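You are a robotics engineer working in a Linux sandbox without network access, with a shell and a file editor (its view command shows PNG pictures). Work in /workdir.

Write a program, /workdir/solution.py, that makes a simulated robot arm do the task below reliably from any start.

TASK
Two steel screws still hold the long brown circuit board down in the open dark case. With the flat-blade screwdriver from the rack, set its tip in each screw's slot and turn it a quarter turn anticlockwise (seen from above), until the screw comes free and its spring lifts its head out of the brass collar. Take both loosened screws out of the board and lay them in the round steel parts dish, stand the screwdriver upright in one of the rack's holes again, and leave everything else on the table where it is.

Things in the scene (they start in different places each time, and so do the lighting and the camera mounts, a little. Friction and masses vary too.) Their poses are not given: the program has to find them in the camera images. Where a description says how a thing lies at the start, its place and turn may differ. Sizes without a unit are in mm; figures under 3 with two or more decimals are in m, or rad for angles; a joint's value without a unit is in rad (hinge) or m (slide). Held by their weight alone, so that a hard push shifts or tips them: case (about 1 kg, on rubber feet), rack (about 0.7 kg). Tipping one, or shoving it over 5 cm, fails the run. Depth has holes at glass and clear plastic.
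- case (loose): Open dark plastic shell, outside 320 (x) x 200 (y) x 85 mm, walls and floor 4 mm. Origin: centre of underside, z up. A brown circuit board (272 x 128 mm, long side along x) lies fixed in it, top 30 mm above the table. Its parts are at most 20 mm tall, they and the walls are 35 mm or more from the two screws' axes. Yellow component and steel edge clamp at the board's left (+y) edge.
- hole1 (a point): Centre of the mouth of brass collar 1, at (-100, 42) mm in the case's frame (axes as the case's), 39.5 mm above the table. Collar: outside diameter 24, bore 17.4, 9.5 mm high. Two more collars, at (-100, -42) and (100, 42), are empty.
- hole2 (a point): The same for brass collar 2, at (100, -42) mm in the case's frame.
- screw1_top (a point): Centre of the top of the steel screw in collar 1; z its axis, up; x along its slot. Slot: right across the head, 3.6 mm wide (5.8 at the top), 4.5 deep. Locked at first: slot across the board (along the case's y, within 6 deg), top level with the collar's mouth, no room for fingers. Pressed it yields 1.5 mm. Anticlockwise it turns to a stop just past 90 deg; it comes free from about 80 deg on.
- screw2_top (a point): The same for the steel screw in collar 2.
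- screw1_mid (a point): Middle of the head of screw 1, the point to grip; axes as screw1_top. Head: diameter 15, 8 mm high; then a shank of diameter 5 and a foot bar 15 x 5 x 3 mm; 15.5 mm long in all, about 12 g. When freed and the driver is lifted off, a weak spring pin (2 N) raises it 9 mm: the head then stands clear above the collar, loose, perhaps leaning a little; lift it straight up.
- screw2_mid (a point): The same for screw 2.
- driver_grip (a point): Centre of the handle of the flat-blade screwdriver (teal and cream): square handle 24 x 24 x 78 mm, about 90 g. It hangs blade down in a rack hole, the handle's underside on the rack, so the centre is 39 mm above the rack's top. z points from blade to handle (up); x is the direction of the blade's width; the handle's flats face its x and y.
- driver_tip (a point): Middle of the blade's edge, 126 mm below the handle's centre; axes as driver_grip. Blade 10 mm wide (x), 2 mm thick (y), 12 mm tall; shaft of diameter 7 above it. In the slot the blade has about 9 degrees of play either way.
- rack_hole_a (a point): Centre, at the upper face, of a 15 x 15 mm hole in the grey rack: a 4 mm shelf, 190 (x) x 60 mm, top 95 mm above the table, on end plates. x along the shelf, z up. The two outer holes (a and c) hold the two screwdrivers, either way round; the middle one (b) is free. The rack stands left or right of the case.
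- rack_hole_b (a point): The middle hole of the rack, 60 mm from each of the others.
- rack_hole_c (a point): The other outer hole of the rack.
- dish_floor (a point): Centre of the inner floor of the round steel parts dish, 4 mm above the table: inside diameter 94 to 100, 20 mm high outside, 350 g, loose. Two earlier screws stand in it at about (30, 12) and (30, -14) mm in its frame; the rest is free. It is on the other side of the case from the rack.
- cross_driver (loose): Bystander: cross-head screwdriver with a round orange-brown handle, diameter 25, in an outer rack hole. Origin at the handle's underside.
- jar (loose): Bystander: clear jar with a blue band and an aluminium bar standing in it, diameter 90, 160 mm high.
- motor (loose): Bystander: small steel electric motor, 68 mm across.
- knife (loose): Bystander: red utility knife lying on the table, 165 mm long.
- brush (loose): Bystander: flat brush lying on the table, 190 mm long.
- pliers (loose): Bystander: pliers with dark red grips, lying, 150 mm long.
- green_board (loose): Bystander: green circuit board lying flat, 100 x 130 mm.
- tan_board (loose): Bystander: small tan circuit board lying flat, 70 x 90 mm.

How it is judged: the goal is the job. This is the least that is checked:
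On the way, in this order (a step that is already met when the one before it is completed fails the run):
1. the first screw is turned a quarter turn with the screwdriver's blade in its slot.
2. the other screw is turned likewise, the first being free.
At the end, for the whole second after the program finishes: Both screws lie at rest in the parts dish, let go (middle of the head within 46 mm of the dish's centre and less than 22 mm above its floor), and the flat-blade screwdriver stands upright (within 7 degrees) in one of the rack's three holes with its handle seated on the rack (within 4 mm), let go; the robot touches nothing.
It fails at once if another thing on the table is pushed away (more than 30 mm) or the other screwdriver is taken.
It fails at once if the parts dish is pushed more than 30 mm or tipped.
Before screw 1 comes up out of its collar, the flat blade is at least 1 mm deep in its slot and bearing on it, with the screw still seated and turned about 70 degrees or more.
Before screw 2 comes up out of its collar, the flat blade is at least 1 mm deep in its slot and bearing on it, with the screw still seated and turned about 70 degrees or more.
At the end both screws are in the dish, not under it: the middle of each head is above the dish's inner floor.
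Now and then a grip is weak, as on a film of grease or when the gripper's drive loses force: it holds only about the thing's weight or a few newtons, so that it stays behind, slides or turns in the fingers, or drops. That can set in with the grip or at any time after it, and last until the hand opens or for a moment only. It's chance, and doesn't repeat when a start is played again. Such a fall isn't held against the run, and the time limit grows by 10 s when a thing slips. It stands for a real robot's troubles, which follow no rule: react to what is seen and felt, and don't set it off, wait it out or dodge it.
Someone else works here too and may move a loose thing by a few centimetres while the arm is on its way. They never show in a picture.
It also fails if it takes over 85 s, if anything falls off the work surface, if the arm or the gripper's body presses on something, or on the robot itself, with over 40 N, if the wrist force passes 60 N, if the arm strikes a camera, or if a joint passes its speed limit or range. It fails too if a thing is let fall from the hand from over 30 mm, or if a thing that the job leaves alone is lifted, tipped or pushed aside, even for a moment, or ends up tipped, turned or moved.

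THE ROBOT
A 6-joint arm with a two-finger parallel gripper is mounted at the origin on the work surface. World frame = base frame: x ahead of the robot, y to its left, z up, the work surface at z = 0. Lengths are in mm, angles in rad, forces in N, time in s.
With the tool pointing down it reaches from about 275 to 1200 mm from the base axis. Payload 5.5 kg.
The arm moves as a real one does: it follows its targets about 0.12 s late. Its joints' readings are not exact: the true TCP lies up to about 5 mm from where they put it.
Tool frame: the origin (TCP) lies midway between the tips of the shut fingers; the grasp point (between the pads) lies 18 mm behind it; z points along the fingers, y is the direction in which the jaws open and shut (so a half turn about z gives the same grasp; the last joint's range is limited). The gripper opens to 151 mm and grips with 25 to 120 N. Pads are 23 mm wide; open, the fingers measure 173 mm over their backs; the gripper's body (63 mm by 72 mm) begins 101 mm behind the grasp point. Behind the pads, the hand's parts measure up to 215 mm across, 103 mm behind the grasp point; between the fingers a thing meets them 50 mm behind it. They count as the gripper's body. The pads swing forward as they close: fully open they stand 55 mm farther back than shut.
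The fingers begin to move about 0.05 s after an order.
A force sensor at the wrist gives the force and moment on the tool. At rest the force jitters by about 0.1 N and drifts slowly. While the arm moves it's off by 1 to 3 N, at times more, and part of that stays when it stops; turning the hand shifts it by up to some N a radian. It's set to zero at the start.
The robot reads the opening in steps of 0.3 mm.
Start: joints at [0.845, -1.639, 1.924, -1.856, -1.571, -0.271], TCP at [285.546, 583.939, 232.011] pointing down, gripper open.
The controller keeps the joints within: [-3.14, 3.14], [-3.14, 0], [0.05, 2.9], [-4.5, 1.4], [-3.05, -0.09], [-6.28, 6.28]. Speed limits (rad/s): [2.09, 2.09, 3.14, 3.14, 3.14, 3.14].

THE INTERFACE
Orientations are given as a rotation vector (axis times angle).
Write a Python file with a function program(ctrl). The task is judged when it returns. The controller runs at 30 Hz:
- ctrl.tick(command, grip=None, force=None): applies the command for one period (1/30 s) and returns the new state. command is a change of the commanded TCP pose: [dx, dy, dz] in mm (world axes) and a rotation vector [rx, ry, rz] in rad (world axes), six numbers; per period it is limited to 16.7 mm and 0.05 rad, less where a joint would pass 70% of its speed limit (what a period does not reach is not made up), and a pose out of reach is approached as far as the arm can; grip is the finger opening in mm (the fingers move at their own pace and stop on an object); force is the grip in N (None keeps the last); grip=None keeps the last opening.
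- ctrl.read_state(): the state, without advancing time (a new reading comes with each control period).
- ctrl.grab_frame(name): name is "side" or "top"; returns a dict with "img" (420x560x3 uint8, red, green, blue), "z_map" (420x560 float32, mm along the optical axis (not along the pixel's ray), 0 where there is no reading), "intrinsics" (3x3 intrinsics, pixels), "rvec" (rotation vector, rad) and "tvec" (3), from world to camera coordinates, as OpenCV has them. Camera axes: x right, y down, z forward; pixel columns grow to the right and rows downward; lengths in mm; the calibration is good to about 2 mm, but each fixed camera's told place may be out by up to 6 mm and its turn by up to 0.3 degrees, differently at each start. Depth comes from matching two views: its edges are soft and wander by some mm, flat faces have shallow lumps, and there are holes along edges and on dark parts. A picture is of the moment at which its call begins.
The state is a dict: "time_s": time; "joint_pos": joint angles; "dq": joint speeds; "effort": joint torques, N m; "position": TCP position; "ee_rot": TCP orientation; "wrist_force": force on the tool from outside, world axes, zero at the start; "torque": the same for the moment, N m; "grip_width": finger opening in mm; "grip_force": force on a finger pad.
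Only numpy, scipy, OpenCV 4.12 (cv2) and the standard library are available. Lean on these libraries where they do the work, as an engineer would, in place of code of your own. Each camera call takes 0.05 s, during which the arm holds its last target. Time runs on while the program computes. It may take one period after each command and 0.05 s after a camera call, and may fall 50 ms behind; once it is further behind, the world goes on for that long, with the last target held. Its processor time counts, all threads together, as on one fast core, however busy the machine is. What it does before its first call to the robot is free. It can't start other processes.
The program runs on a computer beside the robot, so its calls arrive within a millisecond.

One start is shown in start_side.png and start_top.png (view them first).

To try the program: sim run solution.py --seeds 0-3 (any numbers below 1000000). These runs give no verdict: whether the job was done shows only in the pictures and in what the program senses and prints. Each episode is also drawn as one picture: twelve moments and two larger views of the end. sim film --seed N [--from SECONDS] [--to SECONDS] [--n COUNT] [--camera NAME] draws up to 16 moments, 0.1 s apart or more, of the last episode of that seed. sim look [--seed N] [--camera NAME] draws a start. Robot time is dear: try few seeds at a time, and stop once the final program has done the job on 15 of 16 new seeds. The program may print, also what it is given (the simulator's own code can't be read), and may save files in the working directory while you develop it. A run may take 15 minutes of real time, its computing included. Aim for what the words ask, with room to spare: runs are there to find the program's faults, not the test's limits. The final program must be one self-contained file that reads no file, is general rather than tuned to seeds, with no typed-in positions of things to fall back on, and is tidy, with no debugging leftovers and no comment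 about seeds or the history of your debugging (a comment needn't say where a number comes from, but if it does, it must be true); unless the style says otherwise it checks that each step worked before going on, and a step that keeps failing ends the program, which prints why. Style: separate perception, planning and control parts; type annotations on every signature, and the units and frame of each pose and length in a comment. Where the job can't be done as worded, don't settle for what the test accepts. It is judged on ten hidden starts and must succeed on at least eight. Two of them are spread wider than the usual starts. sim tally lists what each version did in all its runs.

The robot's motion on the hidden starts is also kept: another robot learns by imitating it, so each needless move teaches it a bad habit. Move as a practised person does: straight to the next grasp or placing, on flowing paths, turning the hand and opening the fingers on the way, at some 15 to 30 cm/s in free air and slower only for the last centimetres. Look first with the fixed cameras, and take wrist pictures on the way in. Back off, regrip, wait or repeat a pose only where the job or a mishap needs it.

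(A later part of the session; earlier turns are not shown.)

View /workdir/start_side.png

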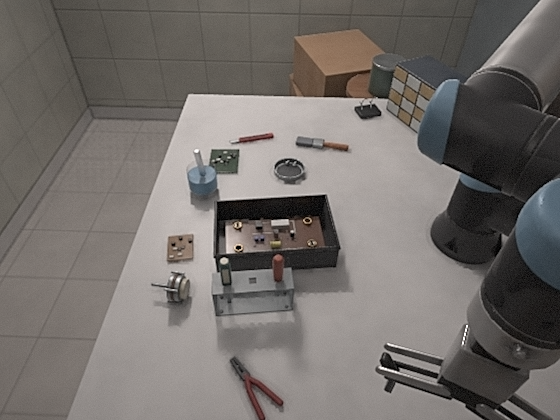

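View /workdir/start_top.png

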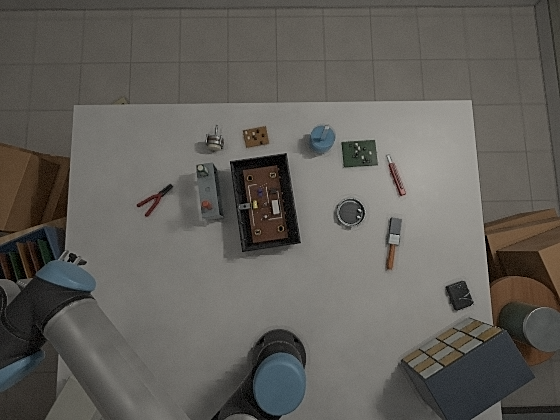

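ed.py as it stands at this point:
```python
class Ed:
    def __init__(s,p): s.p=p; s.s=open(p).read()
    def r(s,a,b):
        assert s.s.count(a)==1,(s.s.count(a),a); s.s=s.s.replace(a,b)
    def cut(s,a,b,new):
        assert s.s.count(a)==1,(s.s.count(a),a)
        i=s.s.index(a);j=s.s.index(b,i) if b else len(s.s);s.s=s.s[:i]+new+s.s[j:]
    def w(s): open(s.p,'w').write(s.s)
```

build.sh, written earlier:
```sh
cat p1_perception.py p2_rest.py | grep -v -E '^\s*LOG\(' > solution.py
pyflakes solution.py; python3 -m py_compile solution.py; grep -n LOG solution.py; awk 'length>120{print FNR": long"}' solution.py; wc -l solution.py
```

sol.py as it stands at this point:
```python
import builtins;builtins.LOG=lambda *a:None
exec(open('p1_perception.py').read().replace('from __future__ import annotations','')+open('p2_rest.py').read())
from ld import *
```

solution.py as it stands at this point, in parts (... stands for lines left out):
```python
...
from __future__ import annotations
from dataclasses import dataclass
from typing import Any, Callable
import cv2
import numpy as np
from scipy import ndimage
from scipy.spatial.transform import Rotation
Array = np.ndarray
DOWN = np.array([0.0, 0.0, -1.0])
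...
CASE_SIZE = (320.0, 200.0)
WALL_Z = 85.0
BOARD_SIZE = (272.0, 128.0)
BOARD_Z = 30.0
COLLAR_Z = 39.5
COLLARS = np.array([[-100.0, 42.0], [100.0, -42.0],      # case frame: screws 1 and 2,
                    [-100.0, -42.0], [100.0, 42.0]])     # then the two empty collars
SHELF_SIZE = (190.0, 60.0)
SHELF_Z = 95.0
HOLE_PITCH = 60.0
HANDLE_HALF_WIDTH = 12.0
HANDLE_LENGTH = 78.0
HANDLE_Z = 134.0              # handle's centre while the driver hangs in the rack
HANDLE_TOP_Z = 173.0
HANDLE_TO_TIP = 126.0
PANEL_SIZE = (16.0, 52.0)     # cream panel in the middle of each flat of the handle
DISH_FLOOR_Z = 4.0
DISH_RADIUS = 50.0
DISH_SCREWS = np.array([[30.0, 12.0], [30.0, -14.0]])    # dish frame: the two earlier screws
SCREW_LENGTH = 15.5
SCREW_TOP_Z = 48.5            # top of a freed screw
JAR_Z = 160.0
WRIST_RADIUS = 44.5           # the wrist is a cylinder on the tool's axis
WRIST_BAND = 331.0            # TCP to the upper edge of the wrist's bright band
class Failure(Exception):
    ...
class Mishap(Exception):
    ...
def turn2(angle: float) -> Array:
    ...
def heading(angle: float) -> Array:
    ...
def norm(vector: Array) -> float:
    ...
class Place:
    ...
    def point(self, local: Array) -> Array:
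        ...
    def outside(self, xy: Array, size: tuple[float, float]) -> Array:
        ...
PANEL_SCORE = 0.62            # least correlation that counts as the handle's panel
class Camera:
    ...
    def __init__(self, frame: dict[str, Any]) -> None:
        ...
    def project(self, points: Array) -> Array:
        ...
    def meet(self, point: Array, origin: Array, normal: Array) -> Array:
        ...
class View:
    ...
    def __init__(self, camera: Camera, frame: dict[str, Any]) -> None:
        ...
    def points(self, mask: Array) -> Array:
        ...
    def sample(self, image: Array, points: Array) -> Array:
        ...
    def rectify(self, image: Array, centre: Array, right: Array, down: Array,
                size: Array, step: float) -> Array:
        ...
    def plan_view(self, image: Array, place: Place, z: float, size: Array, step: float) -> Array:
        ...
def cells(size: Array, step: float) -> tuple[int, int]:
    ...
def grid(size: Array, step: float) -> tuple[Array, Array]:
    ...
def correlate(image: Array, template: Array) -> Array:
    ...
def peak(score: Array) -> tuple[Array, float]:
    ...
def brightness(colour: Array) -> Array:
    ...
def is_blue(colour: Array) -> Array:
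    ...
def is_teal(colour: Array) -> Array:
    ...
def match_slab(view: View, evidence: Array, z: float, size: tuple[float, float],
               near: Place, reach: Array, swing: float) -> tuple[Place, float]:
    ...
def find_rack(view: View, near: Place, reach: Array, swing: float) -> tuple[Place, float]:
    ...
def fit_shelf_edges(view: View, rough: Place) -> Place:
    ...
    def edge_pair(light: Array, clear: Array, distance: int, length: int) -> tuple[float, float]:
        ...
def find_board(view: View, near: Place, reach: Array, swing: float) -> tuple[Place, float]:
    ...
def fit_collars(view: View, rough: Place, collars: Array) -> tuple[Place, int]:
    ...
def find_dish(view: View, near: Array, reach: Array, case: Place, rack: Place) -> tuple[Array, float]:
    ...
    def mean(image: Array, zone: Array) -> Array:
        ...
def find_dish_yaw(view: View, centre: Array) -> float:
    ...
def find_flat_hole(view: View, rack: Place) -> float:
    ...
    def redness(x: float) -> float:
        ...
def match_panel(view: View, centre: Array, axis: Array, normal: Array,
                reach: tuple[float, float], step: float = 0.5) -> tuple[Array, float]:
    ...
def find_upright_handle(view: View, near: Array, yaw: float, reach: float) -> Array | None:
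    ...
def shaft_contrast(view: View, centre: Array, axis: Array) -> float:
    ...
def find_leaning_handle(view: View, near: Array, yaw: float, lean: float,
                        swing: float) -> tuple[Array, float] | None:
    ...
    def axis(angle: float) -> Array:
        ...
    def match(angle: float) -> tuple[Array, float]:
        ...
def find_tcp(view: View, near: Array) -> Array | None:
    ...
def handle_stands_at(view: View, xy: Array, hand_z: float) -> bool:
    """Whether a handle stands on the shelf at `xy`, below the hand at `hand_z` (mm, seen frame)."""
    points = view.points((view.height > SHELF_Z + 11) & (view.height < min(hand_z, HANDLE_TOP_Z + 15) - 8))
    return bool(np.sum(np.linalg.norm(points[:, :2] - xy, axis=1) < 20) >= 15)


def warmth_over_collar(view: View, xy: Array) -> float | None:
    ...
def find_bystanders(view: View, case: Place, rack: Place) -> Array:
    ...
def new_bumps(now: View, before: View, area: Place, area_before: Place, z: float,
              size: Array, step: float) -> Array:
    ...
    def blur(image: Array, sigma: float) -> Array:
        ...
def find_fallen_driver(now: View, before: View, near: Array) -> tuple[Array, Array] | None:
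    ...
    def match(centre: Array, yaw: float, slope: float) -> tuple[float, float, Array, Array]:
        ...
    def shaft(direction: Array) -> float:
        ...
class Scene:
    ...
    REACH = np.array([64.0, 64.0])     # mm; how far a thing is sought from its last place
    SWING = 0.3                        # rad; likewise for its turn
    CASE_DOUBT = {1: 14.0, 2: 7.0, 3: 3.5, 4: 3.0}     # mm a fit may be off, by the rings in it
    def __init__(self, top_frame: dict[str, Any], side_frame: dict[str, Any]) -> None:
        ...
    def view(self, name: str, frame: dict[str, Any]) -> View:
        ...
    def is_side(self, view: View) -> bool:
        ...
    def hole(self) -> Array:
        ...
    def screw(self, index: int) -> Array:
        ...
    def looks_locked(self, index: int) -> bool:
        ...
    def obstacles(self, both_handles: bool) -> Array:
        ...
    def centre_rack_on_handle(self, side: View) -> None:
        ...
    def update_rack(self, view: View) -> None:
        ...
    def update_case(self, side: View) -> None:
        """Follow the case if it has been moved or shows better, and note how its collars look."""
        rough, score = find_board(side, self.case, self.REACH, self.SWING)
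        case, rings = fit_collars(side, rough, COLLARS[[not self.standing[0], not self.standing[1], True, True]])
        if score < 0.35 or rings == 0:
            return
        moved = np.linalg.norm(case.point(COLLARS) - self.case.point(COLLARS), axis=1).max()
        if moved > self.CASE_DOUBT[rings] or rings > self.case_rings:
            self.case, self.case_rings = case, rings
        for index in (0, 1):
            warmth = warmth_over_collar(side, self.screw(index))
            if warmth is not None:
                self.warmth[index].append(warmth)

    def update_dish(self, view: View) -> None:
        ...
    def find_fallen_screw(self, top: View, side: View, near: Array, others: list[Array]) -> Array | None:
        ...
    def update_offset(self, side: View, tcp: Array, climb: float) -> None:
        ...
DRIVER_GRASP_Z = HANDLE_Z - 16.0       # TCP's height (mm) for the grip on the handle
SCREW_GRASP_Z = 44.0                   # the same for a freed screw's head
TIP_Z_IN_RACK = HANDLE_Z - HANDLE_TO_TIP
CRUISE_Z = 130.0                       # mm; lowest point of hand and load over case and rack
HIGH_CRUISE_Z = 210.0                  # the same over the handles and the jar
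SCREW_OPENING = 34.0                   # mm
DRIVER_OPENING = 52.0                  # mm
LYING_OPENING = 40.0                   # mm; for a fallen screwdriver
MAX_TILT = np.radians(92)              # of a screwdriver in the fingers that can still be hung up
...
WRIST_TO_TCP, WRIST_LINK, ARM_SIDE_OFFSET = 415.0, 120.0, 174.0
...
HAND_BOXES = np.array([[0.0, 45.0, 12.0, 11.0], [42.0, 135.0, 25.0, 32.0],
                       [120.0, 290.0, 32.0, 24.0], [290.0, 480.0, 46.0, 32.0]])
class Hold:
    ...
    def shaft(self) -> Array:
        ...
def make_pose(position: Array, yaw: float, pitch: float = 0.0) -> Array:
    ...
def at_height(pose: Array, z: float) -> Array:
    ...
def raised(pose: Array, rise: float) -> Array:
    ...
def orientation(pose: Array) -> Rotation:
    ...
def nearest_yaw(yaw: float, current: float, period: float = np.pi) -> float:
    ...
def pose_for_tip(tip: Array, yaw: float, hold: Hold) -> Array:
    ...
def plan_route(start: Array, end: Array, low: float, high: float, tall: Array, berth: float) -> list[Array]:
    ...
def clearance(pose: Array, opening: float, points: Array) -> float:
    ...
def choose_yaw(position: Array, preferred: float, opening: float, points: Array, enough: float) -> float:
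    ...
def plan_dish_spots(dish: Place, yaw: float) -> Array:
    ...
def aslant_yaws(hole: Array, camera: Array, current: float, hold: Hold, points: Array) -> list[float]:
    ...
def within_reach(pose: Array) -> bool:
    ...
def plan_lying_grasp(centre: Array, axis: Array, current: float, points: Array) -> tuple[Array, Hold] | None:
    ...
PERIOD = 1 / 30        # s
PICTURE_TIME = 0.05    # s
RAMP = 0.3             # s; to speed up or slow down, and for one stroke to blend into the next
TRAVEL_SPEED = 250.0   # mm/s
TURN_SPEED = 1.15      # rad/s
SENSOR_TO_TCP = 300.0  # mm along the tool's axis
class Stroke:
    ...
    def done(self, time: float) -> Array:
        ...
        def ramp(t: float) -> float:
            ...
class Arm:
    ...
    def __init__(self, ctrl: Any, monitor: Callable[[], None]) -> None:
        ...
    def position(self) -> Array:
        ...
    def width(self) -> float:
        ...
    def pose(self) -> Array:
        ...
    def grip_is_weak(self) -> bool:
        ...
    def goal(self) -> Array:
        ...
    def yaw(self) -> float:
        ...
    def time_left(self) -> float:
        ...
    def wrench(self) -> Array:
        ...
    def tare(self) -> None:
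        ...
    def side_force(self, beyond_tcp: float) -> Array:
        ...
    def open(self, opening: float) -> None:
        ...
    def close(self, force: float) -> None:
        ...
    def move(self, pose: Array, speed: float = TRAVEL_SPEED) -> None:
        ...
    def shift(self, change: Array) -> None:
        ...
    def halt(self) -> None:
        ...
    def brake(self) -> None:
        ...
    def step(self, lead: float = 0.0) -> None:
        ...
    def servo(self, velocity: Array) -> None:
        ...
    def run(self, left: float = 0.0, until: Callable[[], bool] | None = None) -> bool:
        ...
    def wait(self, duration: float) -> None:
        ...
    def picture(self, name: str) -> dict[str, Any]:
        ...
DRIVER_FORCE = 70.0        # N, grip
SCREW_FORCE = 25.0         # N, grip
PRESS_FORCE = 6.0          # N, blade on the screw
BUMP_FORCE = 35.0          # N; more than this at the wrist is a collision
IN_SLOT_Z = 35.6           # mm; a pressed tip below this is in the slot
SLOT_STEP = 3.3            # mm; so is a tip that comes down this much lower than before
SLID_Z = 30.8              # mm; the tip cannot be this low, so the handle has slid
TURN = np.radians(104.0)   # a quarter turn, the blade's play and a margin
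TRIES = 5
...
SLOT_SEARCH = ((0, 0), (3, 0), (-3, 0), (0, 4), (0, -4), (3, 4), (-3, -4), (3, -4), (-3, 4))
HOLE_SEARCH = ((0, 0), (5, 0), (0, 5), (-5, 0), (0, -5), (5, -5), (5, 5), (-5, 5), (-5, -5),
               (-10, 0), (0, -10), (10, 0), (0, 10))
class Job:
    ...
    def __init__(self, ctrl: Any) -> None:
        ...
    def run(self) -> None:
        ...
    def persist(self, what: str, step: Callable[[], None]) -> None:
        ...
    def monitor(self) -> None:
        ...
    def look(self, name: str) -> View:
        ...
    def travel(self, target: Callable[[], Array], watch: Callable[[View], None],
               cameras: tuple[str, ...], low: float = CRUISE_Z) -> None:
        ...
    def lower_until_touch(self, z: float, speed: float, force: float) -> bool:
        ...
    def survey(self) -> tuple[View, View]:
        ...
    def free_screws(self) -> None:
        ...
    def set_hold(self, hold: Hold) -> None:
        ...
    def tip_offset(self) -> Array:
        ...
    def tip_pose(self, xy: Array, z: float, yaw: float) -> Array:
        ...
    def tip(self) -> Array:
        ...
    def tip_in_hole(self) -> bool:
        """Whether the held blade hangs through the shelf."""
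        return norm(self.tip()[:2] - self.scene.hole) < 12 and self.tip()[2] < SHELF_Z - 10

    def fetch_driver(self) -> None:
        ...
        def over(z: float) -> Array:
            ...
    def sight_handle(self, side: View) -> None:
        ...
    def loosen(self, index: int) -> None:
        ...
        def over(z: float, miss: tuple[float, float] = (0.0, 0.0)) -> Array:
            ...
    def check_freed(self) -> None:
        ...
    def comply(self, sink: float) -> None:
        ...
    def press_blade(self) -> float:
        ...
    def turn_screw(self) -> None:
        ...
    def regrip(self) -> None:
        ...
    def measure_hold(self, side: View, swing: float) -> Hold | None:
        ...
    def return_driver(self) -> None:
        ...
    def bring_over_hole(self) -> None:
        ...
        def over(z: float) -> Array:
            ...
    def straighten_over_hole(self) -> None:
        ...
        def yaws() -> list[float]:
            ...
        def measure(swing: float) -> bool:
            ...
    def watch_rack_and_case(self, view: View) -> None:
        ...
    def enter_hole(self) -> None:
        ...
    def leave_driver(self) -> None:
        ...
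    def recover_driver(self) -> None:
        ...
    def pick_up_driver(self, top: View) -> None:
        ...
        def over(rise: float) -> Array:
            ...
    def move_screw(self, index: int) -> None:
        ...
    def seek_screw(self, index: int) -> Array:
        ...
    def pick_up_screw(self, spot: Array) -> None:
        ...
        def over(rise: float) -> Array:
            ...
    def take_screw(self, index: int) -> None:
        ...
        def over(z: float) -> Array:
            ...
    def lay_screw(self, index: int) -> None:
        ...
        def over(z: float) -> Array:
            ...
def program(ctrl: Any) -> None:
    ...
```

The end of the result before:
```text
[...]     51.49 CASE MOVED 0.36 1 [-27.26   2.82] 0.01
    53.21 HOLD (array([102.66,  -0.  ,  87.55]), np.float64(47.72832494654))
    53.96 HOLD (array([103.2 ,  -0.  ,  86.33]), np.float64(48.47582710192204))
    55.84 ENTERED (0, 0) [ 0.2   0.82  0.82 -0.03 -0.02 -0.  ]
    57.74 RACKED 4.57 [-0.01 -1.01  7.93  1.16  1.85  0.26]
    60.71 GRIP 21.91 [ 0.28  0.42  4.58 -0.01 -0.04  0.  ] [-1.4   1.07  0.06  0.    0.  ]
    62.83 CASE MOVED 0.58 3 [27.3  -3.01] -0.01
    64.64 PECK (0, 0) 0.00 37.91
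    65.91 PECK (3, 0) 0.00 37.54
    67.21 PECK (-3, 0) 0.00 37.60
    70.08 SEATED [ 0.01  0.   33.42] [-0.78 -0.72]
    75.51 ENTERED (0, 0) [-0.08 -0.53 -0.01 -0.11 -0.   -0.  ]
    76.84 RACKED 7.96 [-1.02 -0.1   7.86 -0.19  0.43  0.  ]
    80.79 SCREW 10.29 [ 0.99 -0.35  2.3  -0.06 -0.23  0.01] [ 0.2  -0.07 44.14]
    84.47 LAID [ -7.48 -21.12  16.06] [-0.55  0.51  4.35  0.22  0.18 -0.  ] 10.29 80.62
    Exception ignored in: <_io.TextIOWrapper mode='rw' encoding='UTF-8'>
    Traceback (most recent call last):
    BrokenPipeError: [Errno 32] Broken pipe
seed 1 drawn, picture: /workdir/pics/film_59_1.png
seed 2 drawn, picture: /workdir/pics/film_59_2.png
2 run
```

```bash
cd /workdir && cat > v6.py <<'EOF'
from sol import *
for pth in sorted(glob.glob('logs/[hijkl]_*.txt')):
  nm=pth[5:-4];S,F=load(nm);sc=Scene(F[0][2],F[1][2]);out=[]
  R=[float(l.split()[0]) for l in open(pth) if ' RACKED ' in l or ' GRIP 0.00' in l]
  for r in R:
    c=[(st,f) for n,st,f in F if n=='side' and st['time_s']>r and st['position'][2]>160]
    if not c: continue
    st,f=c[0];v=sc.view('side',f);hz=st['position'][2]
    if norm(np.array(st['position'][:2])-sc.hole)>60: continue
    pts=v.points((v.height>SHELF_Z+11)&(v.height<min(hz,HANDLE_TOP_Z+15)-8));n0=np.sum(np.linalg.norm(pts[:,:2]-sc.hole,axis=1)<20)
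    z=np.arange(108,min(hz,HANDLE_TOP_Z+15)-14,2.);P=np.array([[np.r_[sc.hole+[dx,0],h] for dx in(-5,0,5)] for h in z])
    d=v.sample(v.depth,P);e=((P-v.camera.centre)@v.camera.rotation.T)[...,2]
    out.append('t%.0f hz%.0f n%d on%.2f past%.2f'%(r,hz,n0,np.mean(abs(d-e+10)<16),np.mean(d-e>12)))
  print(nm,out)
EOF
python3 v6.py
```

```text
h_23101 ['t21 hz178 n108 on1.00 past0.00']
h_38182 ['t20 hz173 n98 on1.00 past0.00']
h_42223 ['t28 hz177 n111 on0.89 past0.00']
h_54723 ['t19 hz176 n196 on0.94 past0.00']
h_61700 ['t24 hz174 n107 on0.94 past0.00']
h_64797 ['t44 hz178 n110 on0.68 past0.12']
i_29025 ['t21 hz178 n79 on0.54 past0.00']
i_38065 ['t19 hz179 n179 on0.43 past0.00']
i_54723 ['t19 hz176 n148 on0.43 past0.00']
i_56313 ['t19 hz172 n117 on0.32 past0.00']
i_57271 ['t19 hz178 n131 on0.21 past0.00']
i_64797 ['t22 hz178 n87 on0.74 past0.11']
j_27185 ['t25 hz179 n132 on0.98 past0.00']
j_41388 ['t39 hz178 n236 on0.39 past0.00']
j_48351 ['t22 hz176 n226 on0.83 past0.00']
j_50281 ['t21 hz172 n82 on0.63 past0.04']
k_41388 ['t18 hz225 n2 on0.00 past0.47', 't21 hz209 n18 on0.01 past0.49', 't24 hz209 n9 on0.00 past0.40']
k_50281 []
k_64705 ['t21 hz178 n101 on0.98 past0.00']
l_41388 ['t33 hz225 n4 on0.00 past0.54', 't36 hz209 n21 on0.04 past0.42', 't39 hz209 n1 on0.00 past0.42', 't77 hz172 n193 on0.21 past0.00']
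l_50281 ['t49 hz173 n97 on0.79 past0.00']
```

```bash
cd /workdir && cat > fix9.py <<'EOF'
from ed import Ed
e=Ed('p1_perception.py')
e.r("axis=1) < 20) >= 15)","axis=1) < 20) >= 35)")
e.w()
e=Ed('p2_rest.py')
e.r("self.tip()[2] < SHELF_Z - 10","self.tip()[2] < SHELF_Z - 25")
e.r("if score < 0.35 or rings == 0:","if rings == 0 or score < (0.35 if rings > 1 else 0.45):")
e.w()
EOF
python3 fix9.py; sh build.sh; sed -n '505,$p' solution.py | sed -n '1,175p'
```

```bash
cd /workdir && sed -n '/^# The job/,$p' solution.py | sed -n '1,330p'; python3 - <<'EOF'
import ast,re
src=open('/workdir/solution.py').read();t=ast.parse(src)
for n in ast.walk(t):
    if isinstance(n,ast.FunctionDef):
        if n.returns is None or any(a.annotation is None and a.arg!='self' for a in n.args.args): print('unannotated',n.name)
        if len(re.findall(r'\b'+n.name+r'\b',src))<2: print('unused',n.name)
        if not ast.get_docstring(n): print('nodoc',n.name,end='; ')
for m in set(re.findall(r'\b[A-Z][A-Z_]+\b',src)):
    if len(re.findall(r'\b'+m+r'\b',src))<2: print('unused',m)
EOF
```

```text
1643 solution.py
        slope = float(np.arctan(np.polyfit(top @ heading(yaw), top[:, 2], 1)[0]))
        axis = np.cos(slope) * heading(yaw) - np.sin(slope) * DOWN
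        centre = top.mean(0) - HANDLE_HALF_WIDTH * np.cross(axis, heading(yaw + np.pi / 2))
        yaws = yaw + np.radians(np.arange(-6, 7, 2))

    change = np.abs(cv2.blur(now.colour - before.colour, (2, 2))).max(-1)
    change = cv2.dilate(change - cv2.medianBlur(change.astype(np.uint8), 11), np.ones((3, 3)))

    def shaft(direction: Array) -> float:
        line = centre + np.arange(50.0, 120.0, 2.0)[:, None] * direction
        return float(np.median(now.sample(change, line[None])))

    return (centre, max((axis, -axis), key=shaft)) if score > 0.4 else None


class Scene:
    """Where the things are (seen frame), kept up to date from the two fixed cameras."""

    REACH = np.array([64.0, 64.0])     # mm; how far a thing is sought from its last place
    SWING = 0.3                        # rad; likewise for its turn
    CASE_DOUBT = {1: 14.0, 2: 7.0, 3: 3.5, 4: 3.0}     # mm a fit may be off, by the rings in it

    def __init__(self, top_frame: dict[str, Any], side_frame: dict[str, Any]) -> None:
        self.cameras = {"top": Camera(top_frame), "side": Camera(side_frame)}
        top, side = self.view("top", top_frame), self.view("side", side_frame)
        bench, reach = Place(np.array([550.0, 0.0]), 0.0), np.array([320.0, 576.0])    # all of it
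        from_top, top_rings = fit_collars(top, find_board(top, bench, reach, np.pi / 2)[0], COLLARS)
        rough, _ = find_board(side, from_top, np.array([24.0, 24.0]), 0.1)
        case, self.case_rings = fit_collars(side, Place(rough.xy, from_top.yaw), COLLARS)
        if min(top_rings, self.case_rings) < 2:
            raise Failure("the case and its collars do not show in both pictures")
        top.camera.centre[:2] += case.xy - from_top.xy
        self.case = case

        self.rack, rack_score = find_rack(top, bench, reach, np.pi / 2)
        dish_xy, dish_score = find_dish(top, bench.xy, reach, case, self.rack)
        if rack_score < 0.4 or dish_score < 0.3:
            raise Failure("the rack or the dish is not in the top picture")
        self.dish = Place(dish_xy, find_dish_yaw(top, dish_xy))
        from_side, side_score = find_dish(side, dish_xy, np.array([12.0, 12.0]), case, self.rack)
        if side_score > 0.5:
            self.dish.xy = (dish_xy + from_side) / 2
        self.hole_x = find_flat_hole(top, self.rack)
        self.centre_rack_on_handle(side)
        # Each camera's outline of the shelf is biased by the edge faces that it sees.
        self.outline_bias = {view.camera: self.hole - fit_shelf_edges(view, self.rack).point([self.hole_x, 0.0])
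                             for view in (top, side) if find_rack(view, self.rack, self.REACH, 0.1)[1] > 0.5}
        self.bystanders = find_bystanders(top, case, self.rack)

        self.standing = [False, False]             # a screw stands out of its collar
        self.locked_warmth = [warmth_over_collar(side, self.screw(i)) for i in (0, 1)]
        self.warmth: list[list[float]] = [[], []]  # in each clear view since the screw was turned
        self.first_top, self.first_side, self.first_case = top, side, case
        self.offset = np.zeros(3)                  # seen minus robot frame, mm
        self.z_offsets: list[float] = []           # its z, as measured each time
        self.xy_offsets: list[tuple[Array, Array]] = []    # each time the TCP's xy and its xy (mm)

    def view(self, name: str, frame: dict[str, Any]) -> View:
        return View(self.cameras[name], frame)

    def is_side(self, view: View) -> bool:
        return view.camera is self.cameras["side"]

    @property
    def hole(self) -> Array:
        """xy (mm, seen frame) of the flat screwdriver's hole."""
        return self.rack.point([self.hole_x, 0.0])

    def screw(self, index: int) -> Array:
        """xy (mm, seen frame) of a screw's collar."""
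        return self.case.point(COLLARS[index])

    def looks_locked(self, index: int) -> bool:
        """Whether a collar has shown as at the start in every clear view, two at least."""
        before, since = self.locked_warmth[index], self.warmth[index]
        return before is not None and len(since) > 1 and min(since) > 0.78 * before

    def obstacles(self, both_handles: bool) -> Array:
        """Points (mm, seen frame) on top of everything that the hand could strike."""
        rim = np.dstack(grid(CASE_SIZE, 4.0)).reshape(-1, 2)
        rim = rim[np.any(np.abs(rim) >= np.array(CASE_SIZE) / 2 - 4, axis=1)]
        shelf = np.dstack(grid(SHELF_SIZE, 10.0)).reshape(-1, 2)
        handle = np.dstack(grid((24, 24), 12.0)).reshape(-1, 2)
        holes = [-self.hole_x, self.hole_x] if both_handles else [-self.hole_x]
        layers = [(self.case.point(rim), WALL_Z), (self.rack.point(shelf), SHELF_Z)]
        layers += [(self.rack.point(handle + [x, 0.0]), HANDLE_TOP_Z + 5) for x in holes]
        return np.vstack([self.bystanders] + [np.c_[xy, np.full(len(xy), z)] for xy, z in layers])

    def centre_rack_on_handle(self, side: View) -> None:
        """Refine the rack's place from the handle that stands in it."""
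        handle = find_upright_handle(side, np.r_[self.hole, HANDLE_Z], self.rack.yaw + np.pi / 2, 12.0)
        if handle is not None and norm(handle[:2] - self.hole) < 7:
            self.rack = Place(self.rack.xy + handle[:2] - self.hole, self.rack.yaw)

    def update_rack(self, view: View) -> None:
        """Follow the rack if it shows clearly and has been moved."""
        rough, score = find_rack(view, self.rack, self.REACH, self.SWING)
        if score < 0.52:
            return
        outline = fit_shelf_edges(view, rough)
        rack = Place(outline.xy + self.outline_bias.get(view.camera, 0.0), outline.yaw)
        if norm(rack.point([self.hole_x, 0.0]) - self.hole) > (11 if self.is_side(view) else 8):
            self.rack = rack
            if self.is_side(view):
                self.centre_rack_on_handle(view)

    def update_case(self, side: View) -> None:
        """Follow the case if it has been moved or shows better, and note how its collars look."""
        rough, score = find_board(side, self.case, self.REACH, self.SWING)
        case, rings = fit_collars(side, rough, COLLARS[[not self.standing[0], not self.standing[1], True, True]])
        if rings == 0 or score < (0.35 if rings > 1 else 0.45):
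            return
        moved = np.linalg.norm(case.point(COLLARS) - self.case.point(COLLARS), axis=1).max()
        if moved > self.CASE_DOUBT[rings] or rings > self.case_rings:
            self.case, self.case_rings = case, rings
        for index in (0, 1):
            warmth = warmth_over_collar(side, self.screw(index))
            if warmth is not None:
                self.warmth[index].append(warmth)

    def update_dish(self, view: View) -> None:
        """Follow the dish if it shows clearly and has been moved."""
        xy, score = find_dish(view, self.dish.xy, self.REACH, self.case, self.rack)
        if score > 0.5 and norm(xy - self.dish.xy) > (8 if self.is_side(view) else 14):
            self.dish = Place(xy, self.dish.yaw)

    def find_fallen_screw(self, top: View, side: View, near: Array, others: list[Array]) -> Array | None:
        """Spot (mm, seen frame) on the board or the table of a screw lost at `near`.

        `others` are the xy of screws known to be elsewhere.
        """
        step, table = 2.0, Place(near[:2], 0.0)
        found = []
        for area, area_before, z, size in ((self.case, self.first_case, BOARD_Z, np.array(BOARD_SIZE)),
                                           (table, table, 0.0, np.array([600.0, 600.0]))):
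            above, aslant = (new_bumps(now, before, area, area_before, z + 6, size, step)
                             for now, before in ((top, self.first_top), (side, self.first_side)))
            above = np.nan_to_num(above)
            both = np.sqrt(ndimage.maximum_filter(above, 7) * aslant)
            score = np.where(np.isnan(aslant), 0.75 * above, both)
            xy = area.point(np.dstack(grid(size, step)))
            score *= np.exp(-np.linalg.norm(xy - near[:2], axis=-1) / 900)
            for other in others:
                score[np.linalg.norm(xy - other, axis=-1) < 22] = 0
            if area is table:
                score[self.case.outside(xy, CASE_SIZE) < 5] = 0
            offset, best = peak(score)
            found.append((best, np.r_[area.point(offset * step), z]))
        best, spot = max(found, key=lambda entry: entry[0])
        return spot if best > 0.55 else None

    def update_offset(self, side: View, tcp: Array, climb: float) -> None:
        """Measure seen minus robot frame, the hand pointing down at `tcp` (mm, robot frame).

        Its z is the median so far, and is not measured while `climb` (mm/s) is fast. If the
        wrist is out of the picture, its xy is that measured nearest to `tcp`.
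        """
        seen = find_tcp(side, tcp + self.offset)
        if seen is not None and norm(seen - tcp) < 20:
            self.xy_offsets.append((tcp[:2], seen[:2] - tcp[:2]))
            if abs(climb) < 60:
                self.z_offsets.append(seen[2] - tcp[2])
        if self.z_offsets:
            _, xy = min(self.xy_offsets, key=lambda entry: norm(entry[0] - tcp[:2]))
            self.offset = np.r_[xy, np.median(self.z_offsets)]


# ======================================================================================
# Planning
# ======================================================================================
# A pose of the hand is an array (x, y, z, yaw, pitch): the TCP in mm in the robot frame, the
# heading of the tool's x axis, and the turn about the jaw axis away from pointing down, in rad.

DRIVER_GRASP_Z = HANDLE_Z - 16.0       # TCP's height (mm) for the grip on the handle
SCREW_GRASP_Z = 44.0                   # the same for a freed screw's head
```

```text
# The job
# ======================================================================================

DRIVER_FORCE = 70.0        # N, grip
SCREW_FORCE = 25.0         # N, grip
PRESS_FORCE = 6.0          # N, blade on the screw
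BUMP_FORCE = 35.0          # N; more than this at the wrist is a collision
IN_SLOT_Z = 35.6           # mm; a pressed tip below this is in the slot
SLOT_STEP = 3.3            # mm; so is a tip that comes down this much lower than before
SLID_Z = 30.8              # mm; the tip cannot be this low, so the handle has slid
TURN = np.radians(104.0)   # a quarter turn, the blade's play and a margin
TRIES = 5

# Places to try (mm) when the tip misses: across and along the slot, and round the rack's hole.
SLOT_SEARCH = ((0, 0), (3, 0), (-3, 0), (0, 4), (0, -4), (3, 4), (-3, -4), (3, -4), (-3, 4))
HOLE_SEARCH = ((0, 0), (5, 0), (0, 5), (-5, 0), (0, -5), (5, -5), (5, 5), (-5, 5), (-5, -5),
               (-10, 0), (0, -10), (10, 0), (0, 10))


class Job:
    """The steps of the job. Each checks its result and raises Mishap if it did not work.

    A step's local `over(z)` is the hand's pose (robot frame) that puts what it works with (the TCP,
    the blade's tip or the screw's foot) above the step's target, `z` mm high in the seen frame.
    Lengths are in mm and speeds in mm/s.
    """

    def __init__(self, ctrl: Any) -> None:
        top, side = ctrl.grab_frame("top"), ctrl.grab_frame("side")
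        self.scene = Scene(top, side)
        self.arm = Arm(ctrl, self.monitor)
        self.scene.update_offset(self.scene.view("side", side), self.arm.position, 0.0)
        self.hold: Hold | None = None      # the screwdriver in the fingers
        self.hold_known = False            # it has not slipped since `hold` was found
        self.doubts_handle = True          # a handle that does not show is taken to have slipped
        self.needs_firm_grip = False       # the screwdriver hangs by the grip alone
        self.tip_error = np.zeros(2)       # xy (mm, seen frame) by which the handle shows off `hold`
        self.hold_z_offset = 0.0           # mm; z of scene.offset when `hold` was found
        self.blade_turn = 0.0              # rad; 0, or a right angle if the blade lies across the pads
        self.driver_in_rack = True         # until the grip on its handle
        self.taken_at = np.zeros(5)        # the pose at that grip less the tip's and the rack's (mm, rad)
        self.holds_screw = False
        self.screw_hang = 0.0              # mm from the TCP down to the held screw's lowest point
        self.dish_plan: tuple[float, Array] | None = None      # the hand's yaw (rad) and plan_dish_spots
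        self.laid: list[Array] = []        # xy (mm, seen frame) of the screws put in the dish
        self.clutter = np.zeros((0, 3))    # points (mm, seen frame) above the table at the last survey
        self.lost_at: Array | None = None  # where the fingers lost a thing (mm, seen frame)

    def run(self) -> None:
        self.persist("free the screws and put the screwdriver back", self.free_screws)
        for index in (0, 1):
            self.persist(f"lay screw {index + 1} in the dish", lambda: self.move_screw(index))
        self.arm.move(raised(self.arm.goal, 60), 120)
        self.arm.run()

    def persist(self, what: str, step: Callable[[], None]) -> None:
        """Repeat `step` after a mishap; it carries on from where it was broken off."""
        for _ in range(TRIES):
            try:
                return step()
            except Mishap as mishap:
                print(f"{self.arm.state['time_s']:.1f} s: {mishap}")
                self.needs_firm_grip = self.hold_known = False
                self.arm.brake()
        raise Failure(f"could not {what} in {TRIES} tries")

    def monitor(self) -> None:
        """Watch for a collision and for a load that slips."""
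        arm = self.arm
        if norm(arm.wrenches[-1][:3]) > BUMP_FORCE > norm(arm.wrenches[-2][:3]):
            arm.halt()
            arm.origin[2] += 4.0
            raise Mishap("the hand bumped into something")
        if (self.hold is not None and arm.width < 12) or (self.holds_screw and arm.width < 1):
            name = "screw" if self.holds_screw else "screwdriver"
            self.hold, self.holds_screw, self.lost_at = None, False, arm.position + self.scene.offset
            raise Mishap(f"the {name} slipped out of the fingers")
        if self.needs_firm_grip and arm.grip_is_weak:
            if self.tip_in_hole():
                arm.halt()
            raise Mishap("the grip went weak")

    # ---- moving and looking ----

    def look(self, name: str) -> View:
        """Take a picture on the move; a side view also measures the offset between the frames."""
        view = self.scene.view(name, self.arm.picture(name))
        if name == "side" and abs(self.arm.pose[4]) < 0.01:
            self.scene.update_offset(view, self.arm.position, self.arm.climb)
            if self.hold is not None:
                self.sight_handle(view)
        return view

    def travel(self, target: Callable[[], Array], watch: Callable[[View], None],
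               cameras: tuple[str, ...], low: float = CRUISE_Z) -> None:
        """Go to the pose `target()`, and follow it as `watch` learns more from pictures on the way.

        `low` (mm) is the height kept by the lowest point of hand and load. It returns as the arm
        begins to slow down, so that the next stroke flows on.
        """
        arm = self.arm
        if self.hold is None:
            hang, berth = 10.0 * self.holds_screw, 80.0
        else:
            hang, berth = norm(self.hold.tip) + (0.0 if self.hold_known else 40.0), 45.0 if self.hold_known else 120.0
        obstacles = self.scene.obstacles(self.driver_in_rack)
        tall = obstacles[obstacles[:, 2] > low - 20] if low >= CRUISE_Z else obstacles[:0]
        aim = target()
        for pose in plan_route(arm.goal, aim, low + hang, HIGH_CRUISE_Z + hang, tall, berth):
            arm.move(pose, TRAVEL_SPEED if norm(pose[:2] - arm.goal[:2]) > 1 else 220.0)
        looks = [left for left in (1.6, 0.95) if left < arm.time_left] + [0.4]
        for count, left in enumerate(looks, 1):
            arm.run(left)
            watch(self.look(cameras[(len(looks) - count) % len(cameras)]))
            if count == len(looks) or norm(target()[:2] - arm.goal[:2]) > 5:
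                arm.shift(target() - arm.goal)
        arm.run(RAMP)

    def lower_until_touch(self, z: float, speed: float, force: float) -> bool:
        """Lower the TCP to `z` (mm, robot frame) at `speed` mm/s; True if `force` N stops it."""
        arm = self.arm
        arm.move(at_height(arm.goal, z), speed)
        return arm.run(until=lambda: arm.wrench[2] > force)

    def survey(self) -> tuple[View, View]:
        """Swing the arm out of the way of where a thing was lost; the top and the side view."""
        bearing = float(np.arctan2(self.lost_at[1], self.lost_at[0]))
        aside = make_pose(340 * heading(bearing - np.copysign(0.6, bearing)) - HIGH_CRUISE_Z * DOWN,
                          self.arm.goal[3])
        self.travel(lambda: aside, lambda view: None, ("side",), HIGH_CRUISE_Z)
        self.arm.run()
        top, side = self.look("top"), self.look("side")
        self.scene.update_case(side)
        self.scene.update_rack(top)
        self.scene.update_dish(top)
        return top, side

    # ---- the screwdriver ----

    def free_screws(self) -> None:
        """Carry on from wherever the last try ended, until both screws are free and the rack is full."""
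        scene = self.scene
        if self.hold is None and not self.driver_in_rack:
            self.recover_driver()
        while not all(scene.standing) or self.hold is not None:
            if self.hold is None:
                self.fetch_driver()
            elif self.hold_known and not all(scene.standing):
                self.loosen(scene.standing.index(False))
            else:
                self.return_driver()
        self.leave_driver()
        self.lost_at = None

    def set_hold(self, hold: Hold) -> None:
        self.hold, self.tip_error, self.hold_z_offset = hold, np.zeros(2), self.scene.offset[2]

    @property
    def tip_offset(self) -> Array:
        """Seen minus robot frame (mm) for the blade's tip; the joints give its rise best."""
        return np.r_[self.scene.offset[:2] + self.tip_error, self.hold_z_offset]

    def tip_pose(self, xy: Array, z: float, yaw: float) -> Array:
        """The pose that puts the blade's tip at `xy`, `z` (mm, seen frame)."""
        return pose_for_tip(np.r_[xy, z] - self.tip_offset, yaw, self.hold)

    def tip(self) -> Array:
        """The blade's tip now (mm, seen frame)."""
        pose = self.arm.pose
        return pose[:3] + orientation(pose).apply(self.hold.tip) + self.tip_offset

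    def tip_in_hole(self) -> bool:
        """Whether the held blade hangs through the shelf."""
        return norm(self.tip()[:2] - self.scene.hole) < 12 and self.tip()[2] < SHELF_Z - 25

    def fetch_driver(self) -> None:
        """Grip the screwdriver's handle from above, where it hangs in the rack."""
        arm, scene = self.arm, self.scene
        yaw = nearest_yaw(scene.rack.yaw, arm.yaw)
        around_handle = arm.goal[2] < HANDLE_TOP_Z and norm((arm.goal[:3] + scene.offset)[:2] - scene.hole) < 40
        turn = (arm.goal[3] if around_handle else yaw) - scene.rack.yaw

        def over(z: float) -> Array:
            return make_pose(np.r_[scene.hole, z] - scene.offset, scene.rack.yaw + turn)

        arm.open(DRIVER_OPENING)
        if not around_handle:
            self.travel(lambda: over(HIGH_CRUISE_Z), scene.update_rack, ("side", "top"), HIGH_CRUISE_Z)
        arm.move(over(HANDLE_Z), 130)
        arm.run(0.0 if around_handle else RAMP + 0.1)
        scene.update_rack(self.look("side"))
        arm.shift(over(HANDLE_Z) - arm.goal)
        arm.move(over(DRIVER_GRASP_Z), 70)
        arm.run(0.2)
        arm.open(36)
        arm.run(0.05)
        self.look("side")
        arm.tare()
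        arm.close(DRIVER_FORCE)
        self.driver_in_rack = False
        if not 18 < arm.width < 26:
            self.lost_at = arm.position + scene.offset
            raise Mishap("the fingers did not close on the handle's flats")
        self.set_hold(Hold(np.array([0.0, 0.0, arm.position[2] + scene.offset[2] - TIP_Z_IN_RACK])))
        self.taken_at = arm.pose - make_pose(np.r_[scene.hole, TIP_Z_IN_RACK], scene.rack.yaw)
        self.hold_known = self.needs_firm_grip = True

    def sight_handle(self, side: View) -> None:
        """Correct the tip's place from the handle's, if the camera faces it, and notice a slip."""
        expected, yaw = self.tip() - HANDLE_TO_TIP * DOWN, self.arm.pose[3]
        sight = (side.camera.centre - expected)[:2]
        sight /= norm(sight)
        if not self.hold_known or abs(heading(yaw)[:2] @ sight) < 0.8:
            return
        handle = find_upright_handle(side, expected, yaw, 45.0)
        if handle is not None:
            error = self.tip_error + (handle - expected)[:2]
            error -= 0.5 * (error @ sight) * sight     # in depth the wrist tells as much as the handle
            if norm(error) > 6:
                raise Mishap("the screwdriver has slid in the fingers")
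            self.tip_error = error
        elif self.doubts_handle:
            self.doubts_handle = False             # if it recurs after a fresh grip, it is the light
            raise Mishap("the screwdriver does not show upright in the fingers")

    def loosen(self, index: int) -> None:
        """Set the blade in a screw's slot, turn the screw free and lift the blade off."""
        arm, scene = self.arm, self.scene
        case_yaw, preferred = scene.case.yaw, arm.yaw - 1.0

        def over(z: float, miss: tuple[float, float] = (0.0, 0.0)) -> Array:
            turn = nearest_yaw(case_yaw + np.pi / 2 + self.blade_turn, preferred) - case_yaw
            return self.tip_pose(scene.case.point(COLLARS[index] + miss), z, scene.case.yaw + turn)

        inside = scene.case.outside(self.tip()[:2], BOARD_SIZE) < 0
        self.travel(lambda: over(72), scene.update_case, ("side",), 72.0 if inside else CRUISE_Z)
        self.check_freed()
        arm.move(over(COLLAR_Z + 4), 70)
        arm.run(arm.time_left - 0.1)
        scene.update_case(self.look("side"))
        arm.shift(over(COLLAR_Z + 4) - arm.goal)
        self.needs_firm_grip = False
        arm.run(0.15)

        turns = (self.blade_turn, np.pi / 2 - self.blade_turn)
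        places = [(miss, turn) for part in (SLOT_SEARCH[:3], SLOT_SEARCH[3:]) for turn in turns for miss in part]
        heights: list[float] = []
        for miss, self.blade_turn in places:
            if heights:
                clear = over(heights[-1] + 7, miss)
                arm.move(at_height(arm.goal, clear[2]), 50)
                arm.run(0.2)
                arm.move(clear, 40)
                arm.run(0.15)
            heights.append(self.press_blade())
            if heights[-1] < max(IN_SLOT_Z, max(heights) - SLOT_STEP):
                break
        else:
            self.blade_turn = turns[0]
            raise Mishap(f"the blade did not find the slot of screw {index + 1}")
        self.turn_screw()
        scene.standing[index], scene.warmth[index] = True, []
        arm.move(raised(arm.goal, 8) - [0, 0, 0, 0.05, 0], 35)
        self.needs_firm_grip = True

    def check_freed(self) -> None:
        """See that the screws turned so far have come up."""
        for index in (0, 1):
            if self.scene.standing[index] and self.scene.looks_locked(index):
                self.scene.standing[index] = False
                raise Mishap(f"screw {index + 1} did not come up")

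    def comply(self, sink: float) -> None:
        """One period of sinking at `sink` mm/s while giving way to the side force on the tip."""
        side = self.arm.side_force(self.hold.tip[2])
        self.arm.servo(np.r_[np.clip(1.5 * side, -6, 6), -sink, 0.0, 0.0])

    def press_blade(self) -> float:
        """Lower the blade until it bears; the tip's height then (mm, seen frame)."""
        arm = self.arm
        arm.tare()
        while arm.wrench[2] < PRESS_FORCE - 1.5:
            if self.tip()[2] < SLID_Z - 1:
                self.regrip()
                raise Mishap("the handle slid in the fingers")
            self.comply(float(np.clip(2.2 * (PRESS_FORCE - arm.wrench[2]), 0, 12)))
        if self.tip()[2] < SLID_Z:
            raise Mishap("the blade came down beside the collar")
        return float(self.tip()[2])

    def turn_screw(self) -> None:
        """Turn anticlockwise under a steady press, following the screw's own axis."""
        arm = self.arm
        end_yaw, seated_z = arm.goal[3] + TURN, self.tip()[2]
        arm.move(arm.goal + [0, 0, 0, TURN, 0])
        while arm.time_left > 0.05:
            self.comply(float(np.clip(0.6 * (PRESS_FORCE - arm.wrench[2]), -4, 4)))
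            if arm.grip_is_weak or self.tip()[2] < seated_z - 1.5:
                arm.halt()
                self.regrip()
                self.hold.tip[2] += self.tip()[2] - seated_z
                arm.move(np.r_[arm.goal[:3], end_yaw, 0.0])
            elif self.tip()[2] > seated_z + 3:
                raise Mishap("the blade rode out of the slot")
            elif arm.wrench[5] < -0.15:            # N m: the screw is at its stop
                arm.halt()

    def regrip(self) -> None:
        """Take a fresh grip while the screwdriver stands on its tip."""
        arm = self.arm
        print(f"{arm.state['time_s']:.1f} s: the grip gave way, taking hold again")
        arm.open(31)
        arm.wait(0.1)
        arm.open(0)
        arm.wait(0.27)
        if arm.grip_is_weak:
            raise Mishap("the grip on the screwdriver stays weak")

    def measure_hold(self, side: View, swing: float) -> Hold | None:
        """How the screwdriver lies in the fingers, if within `swing` rad of what is believed."""
        pose = self.arm.pose
        tool, tcp = orientation(pose), pose[:3] + self.scene.offset
        expected = tcp + tool.apply(self.hold.tip - self.hold.shaft)
        found = find_leaning_handle(side, expected, pose[3], self.hold.tilt - pose[4], swing)
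        if found is None:
            return None
        hold = Hold(tool.inv().apply(found[0] - tcp), found[1] + pose[4])
        between_pads = norm(hold.tip) < HANDLE_LENGTH / 2 + 25
        return Hold(hold.tip + hold.shaft, hold.tilt) if between_pads else None

nodoc norm; nodoc correlate; nodoc is_blue; nodoc is_teal; nodoc __init__; nodoc __init__; nodoc edge_pair; nodoc mean; nodoc redness; nodoc axis; nodoc match; nodoc blur; nodoc match; nodoc shaft; nodoc __init__; nodoc view; nodoc is_side; nodoc __init__; nodoc grip_is_weak; nodoc tare; nodoc __init__; nodoc run; nodoc set_hold; nodoc watch_rack_and_case; nodoc ramp; nodoc over; nodoc over; nodoc over; nodoc yaws; nodoc measure; nodoc over; nodoc over; unused TM_CCORR
unused TM_CCOEFF_NORMED
unused WARP_INVERSE_MAP
```

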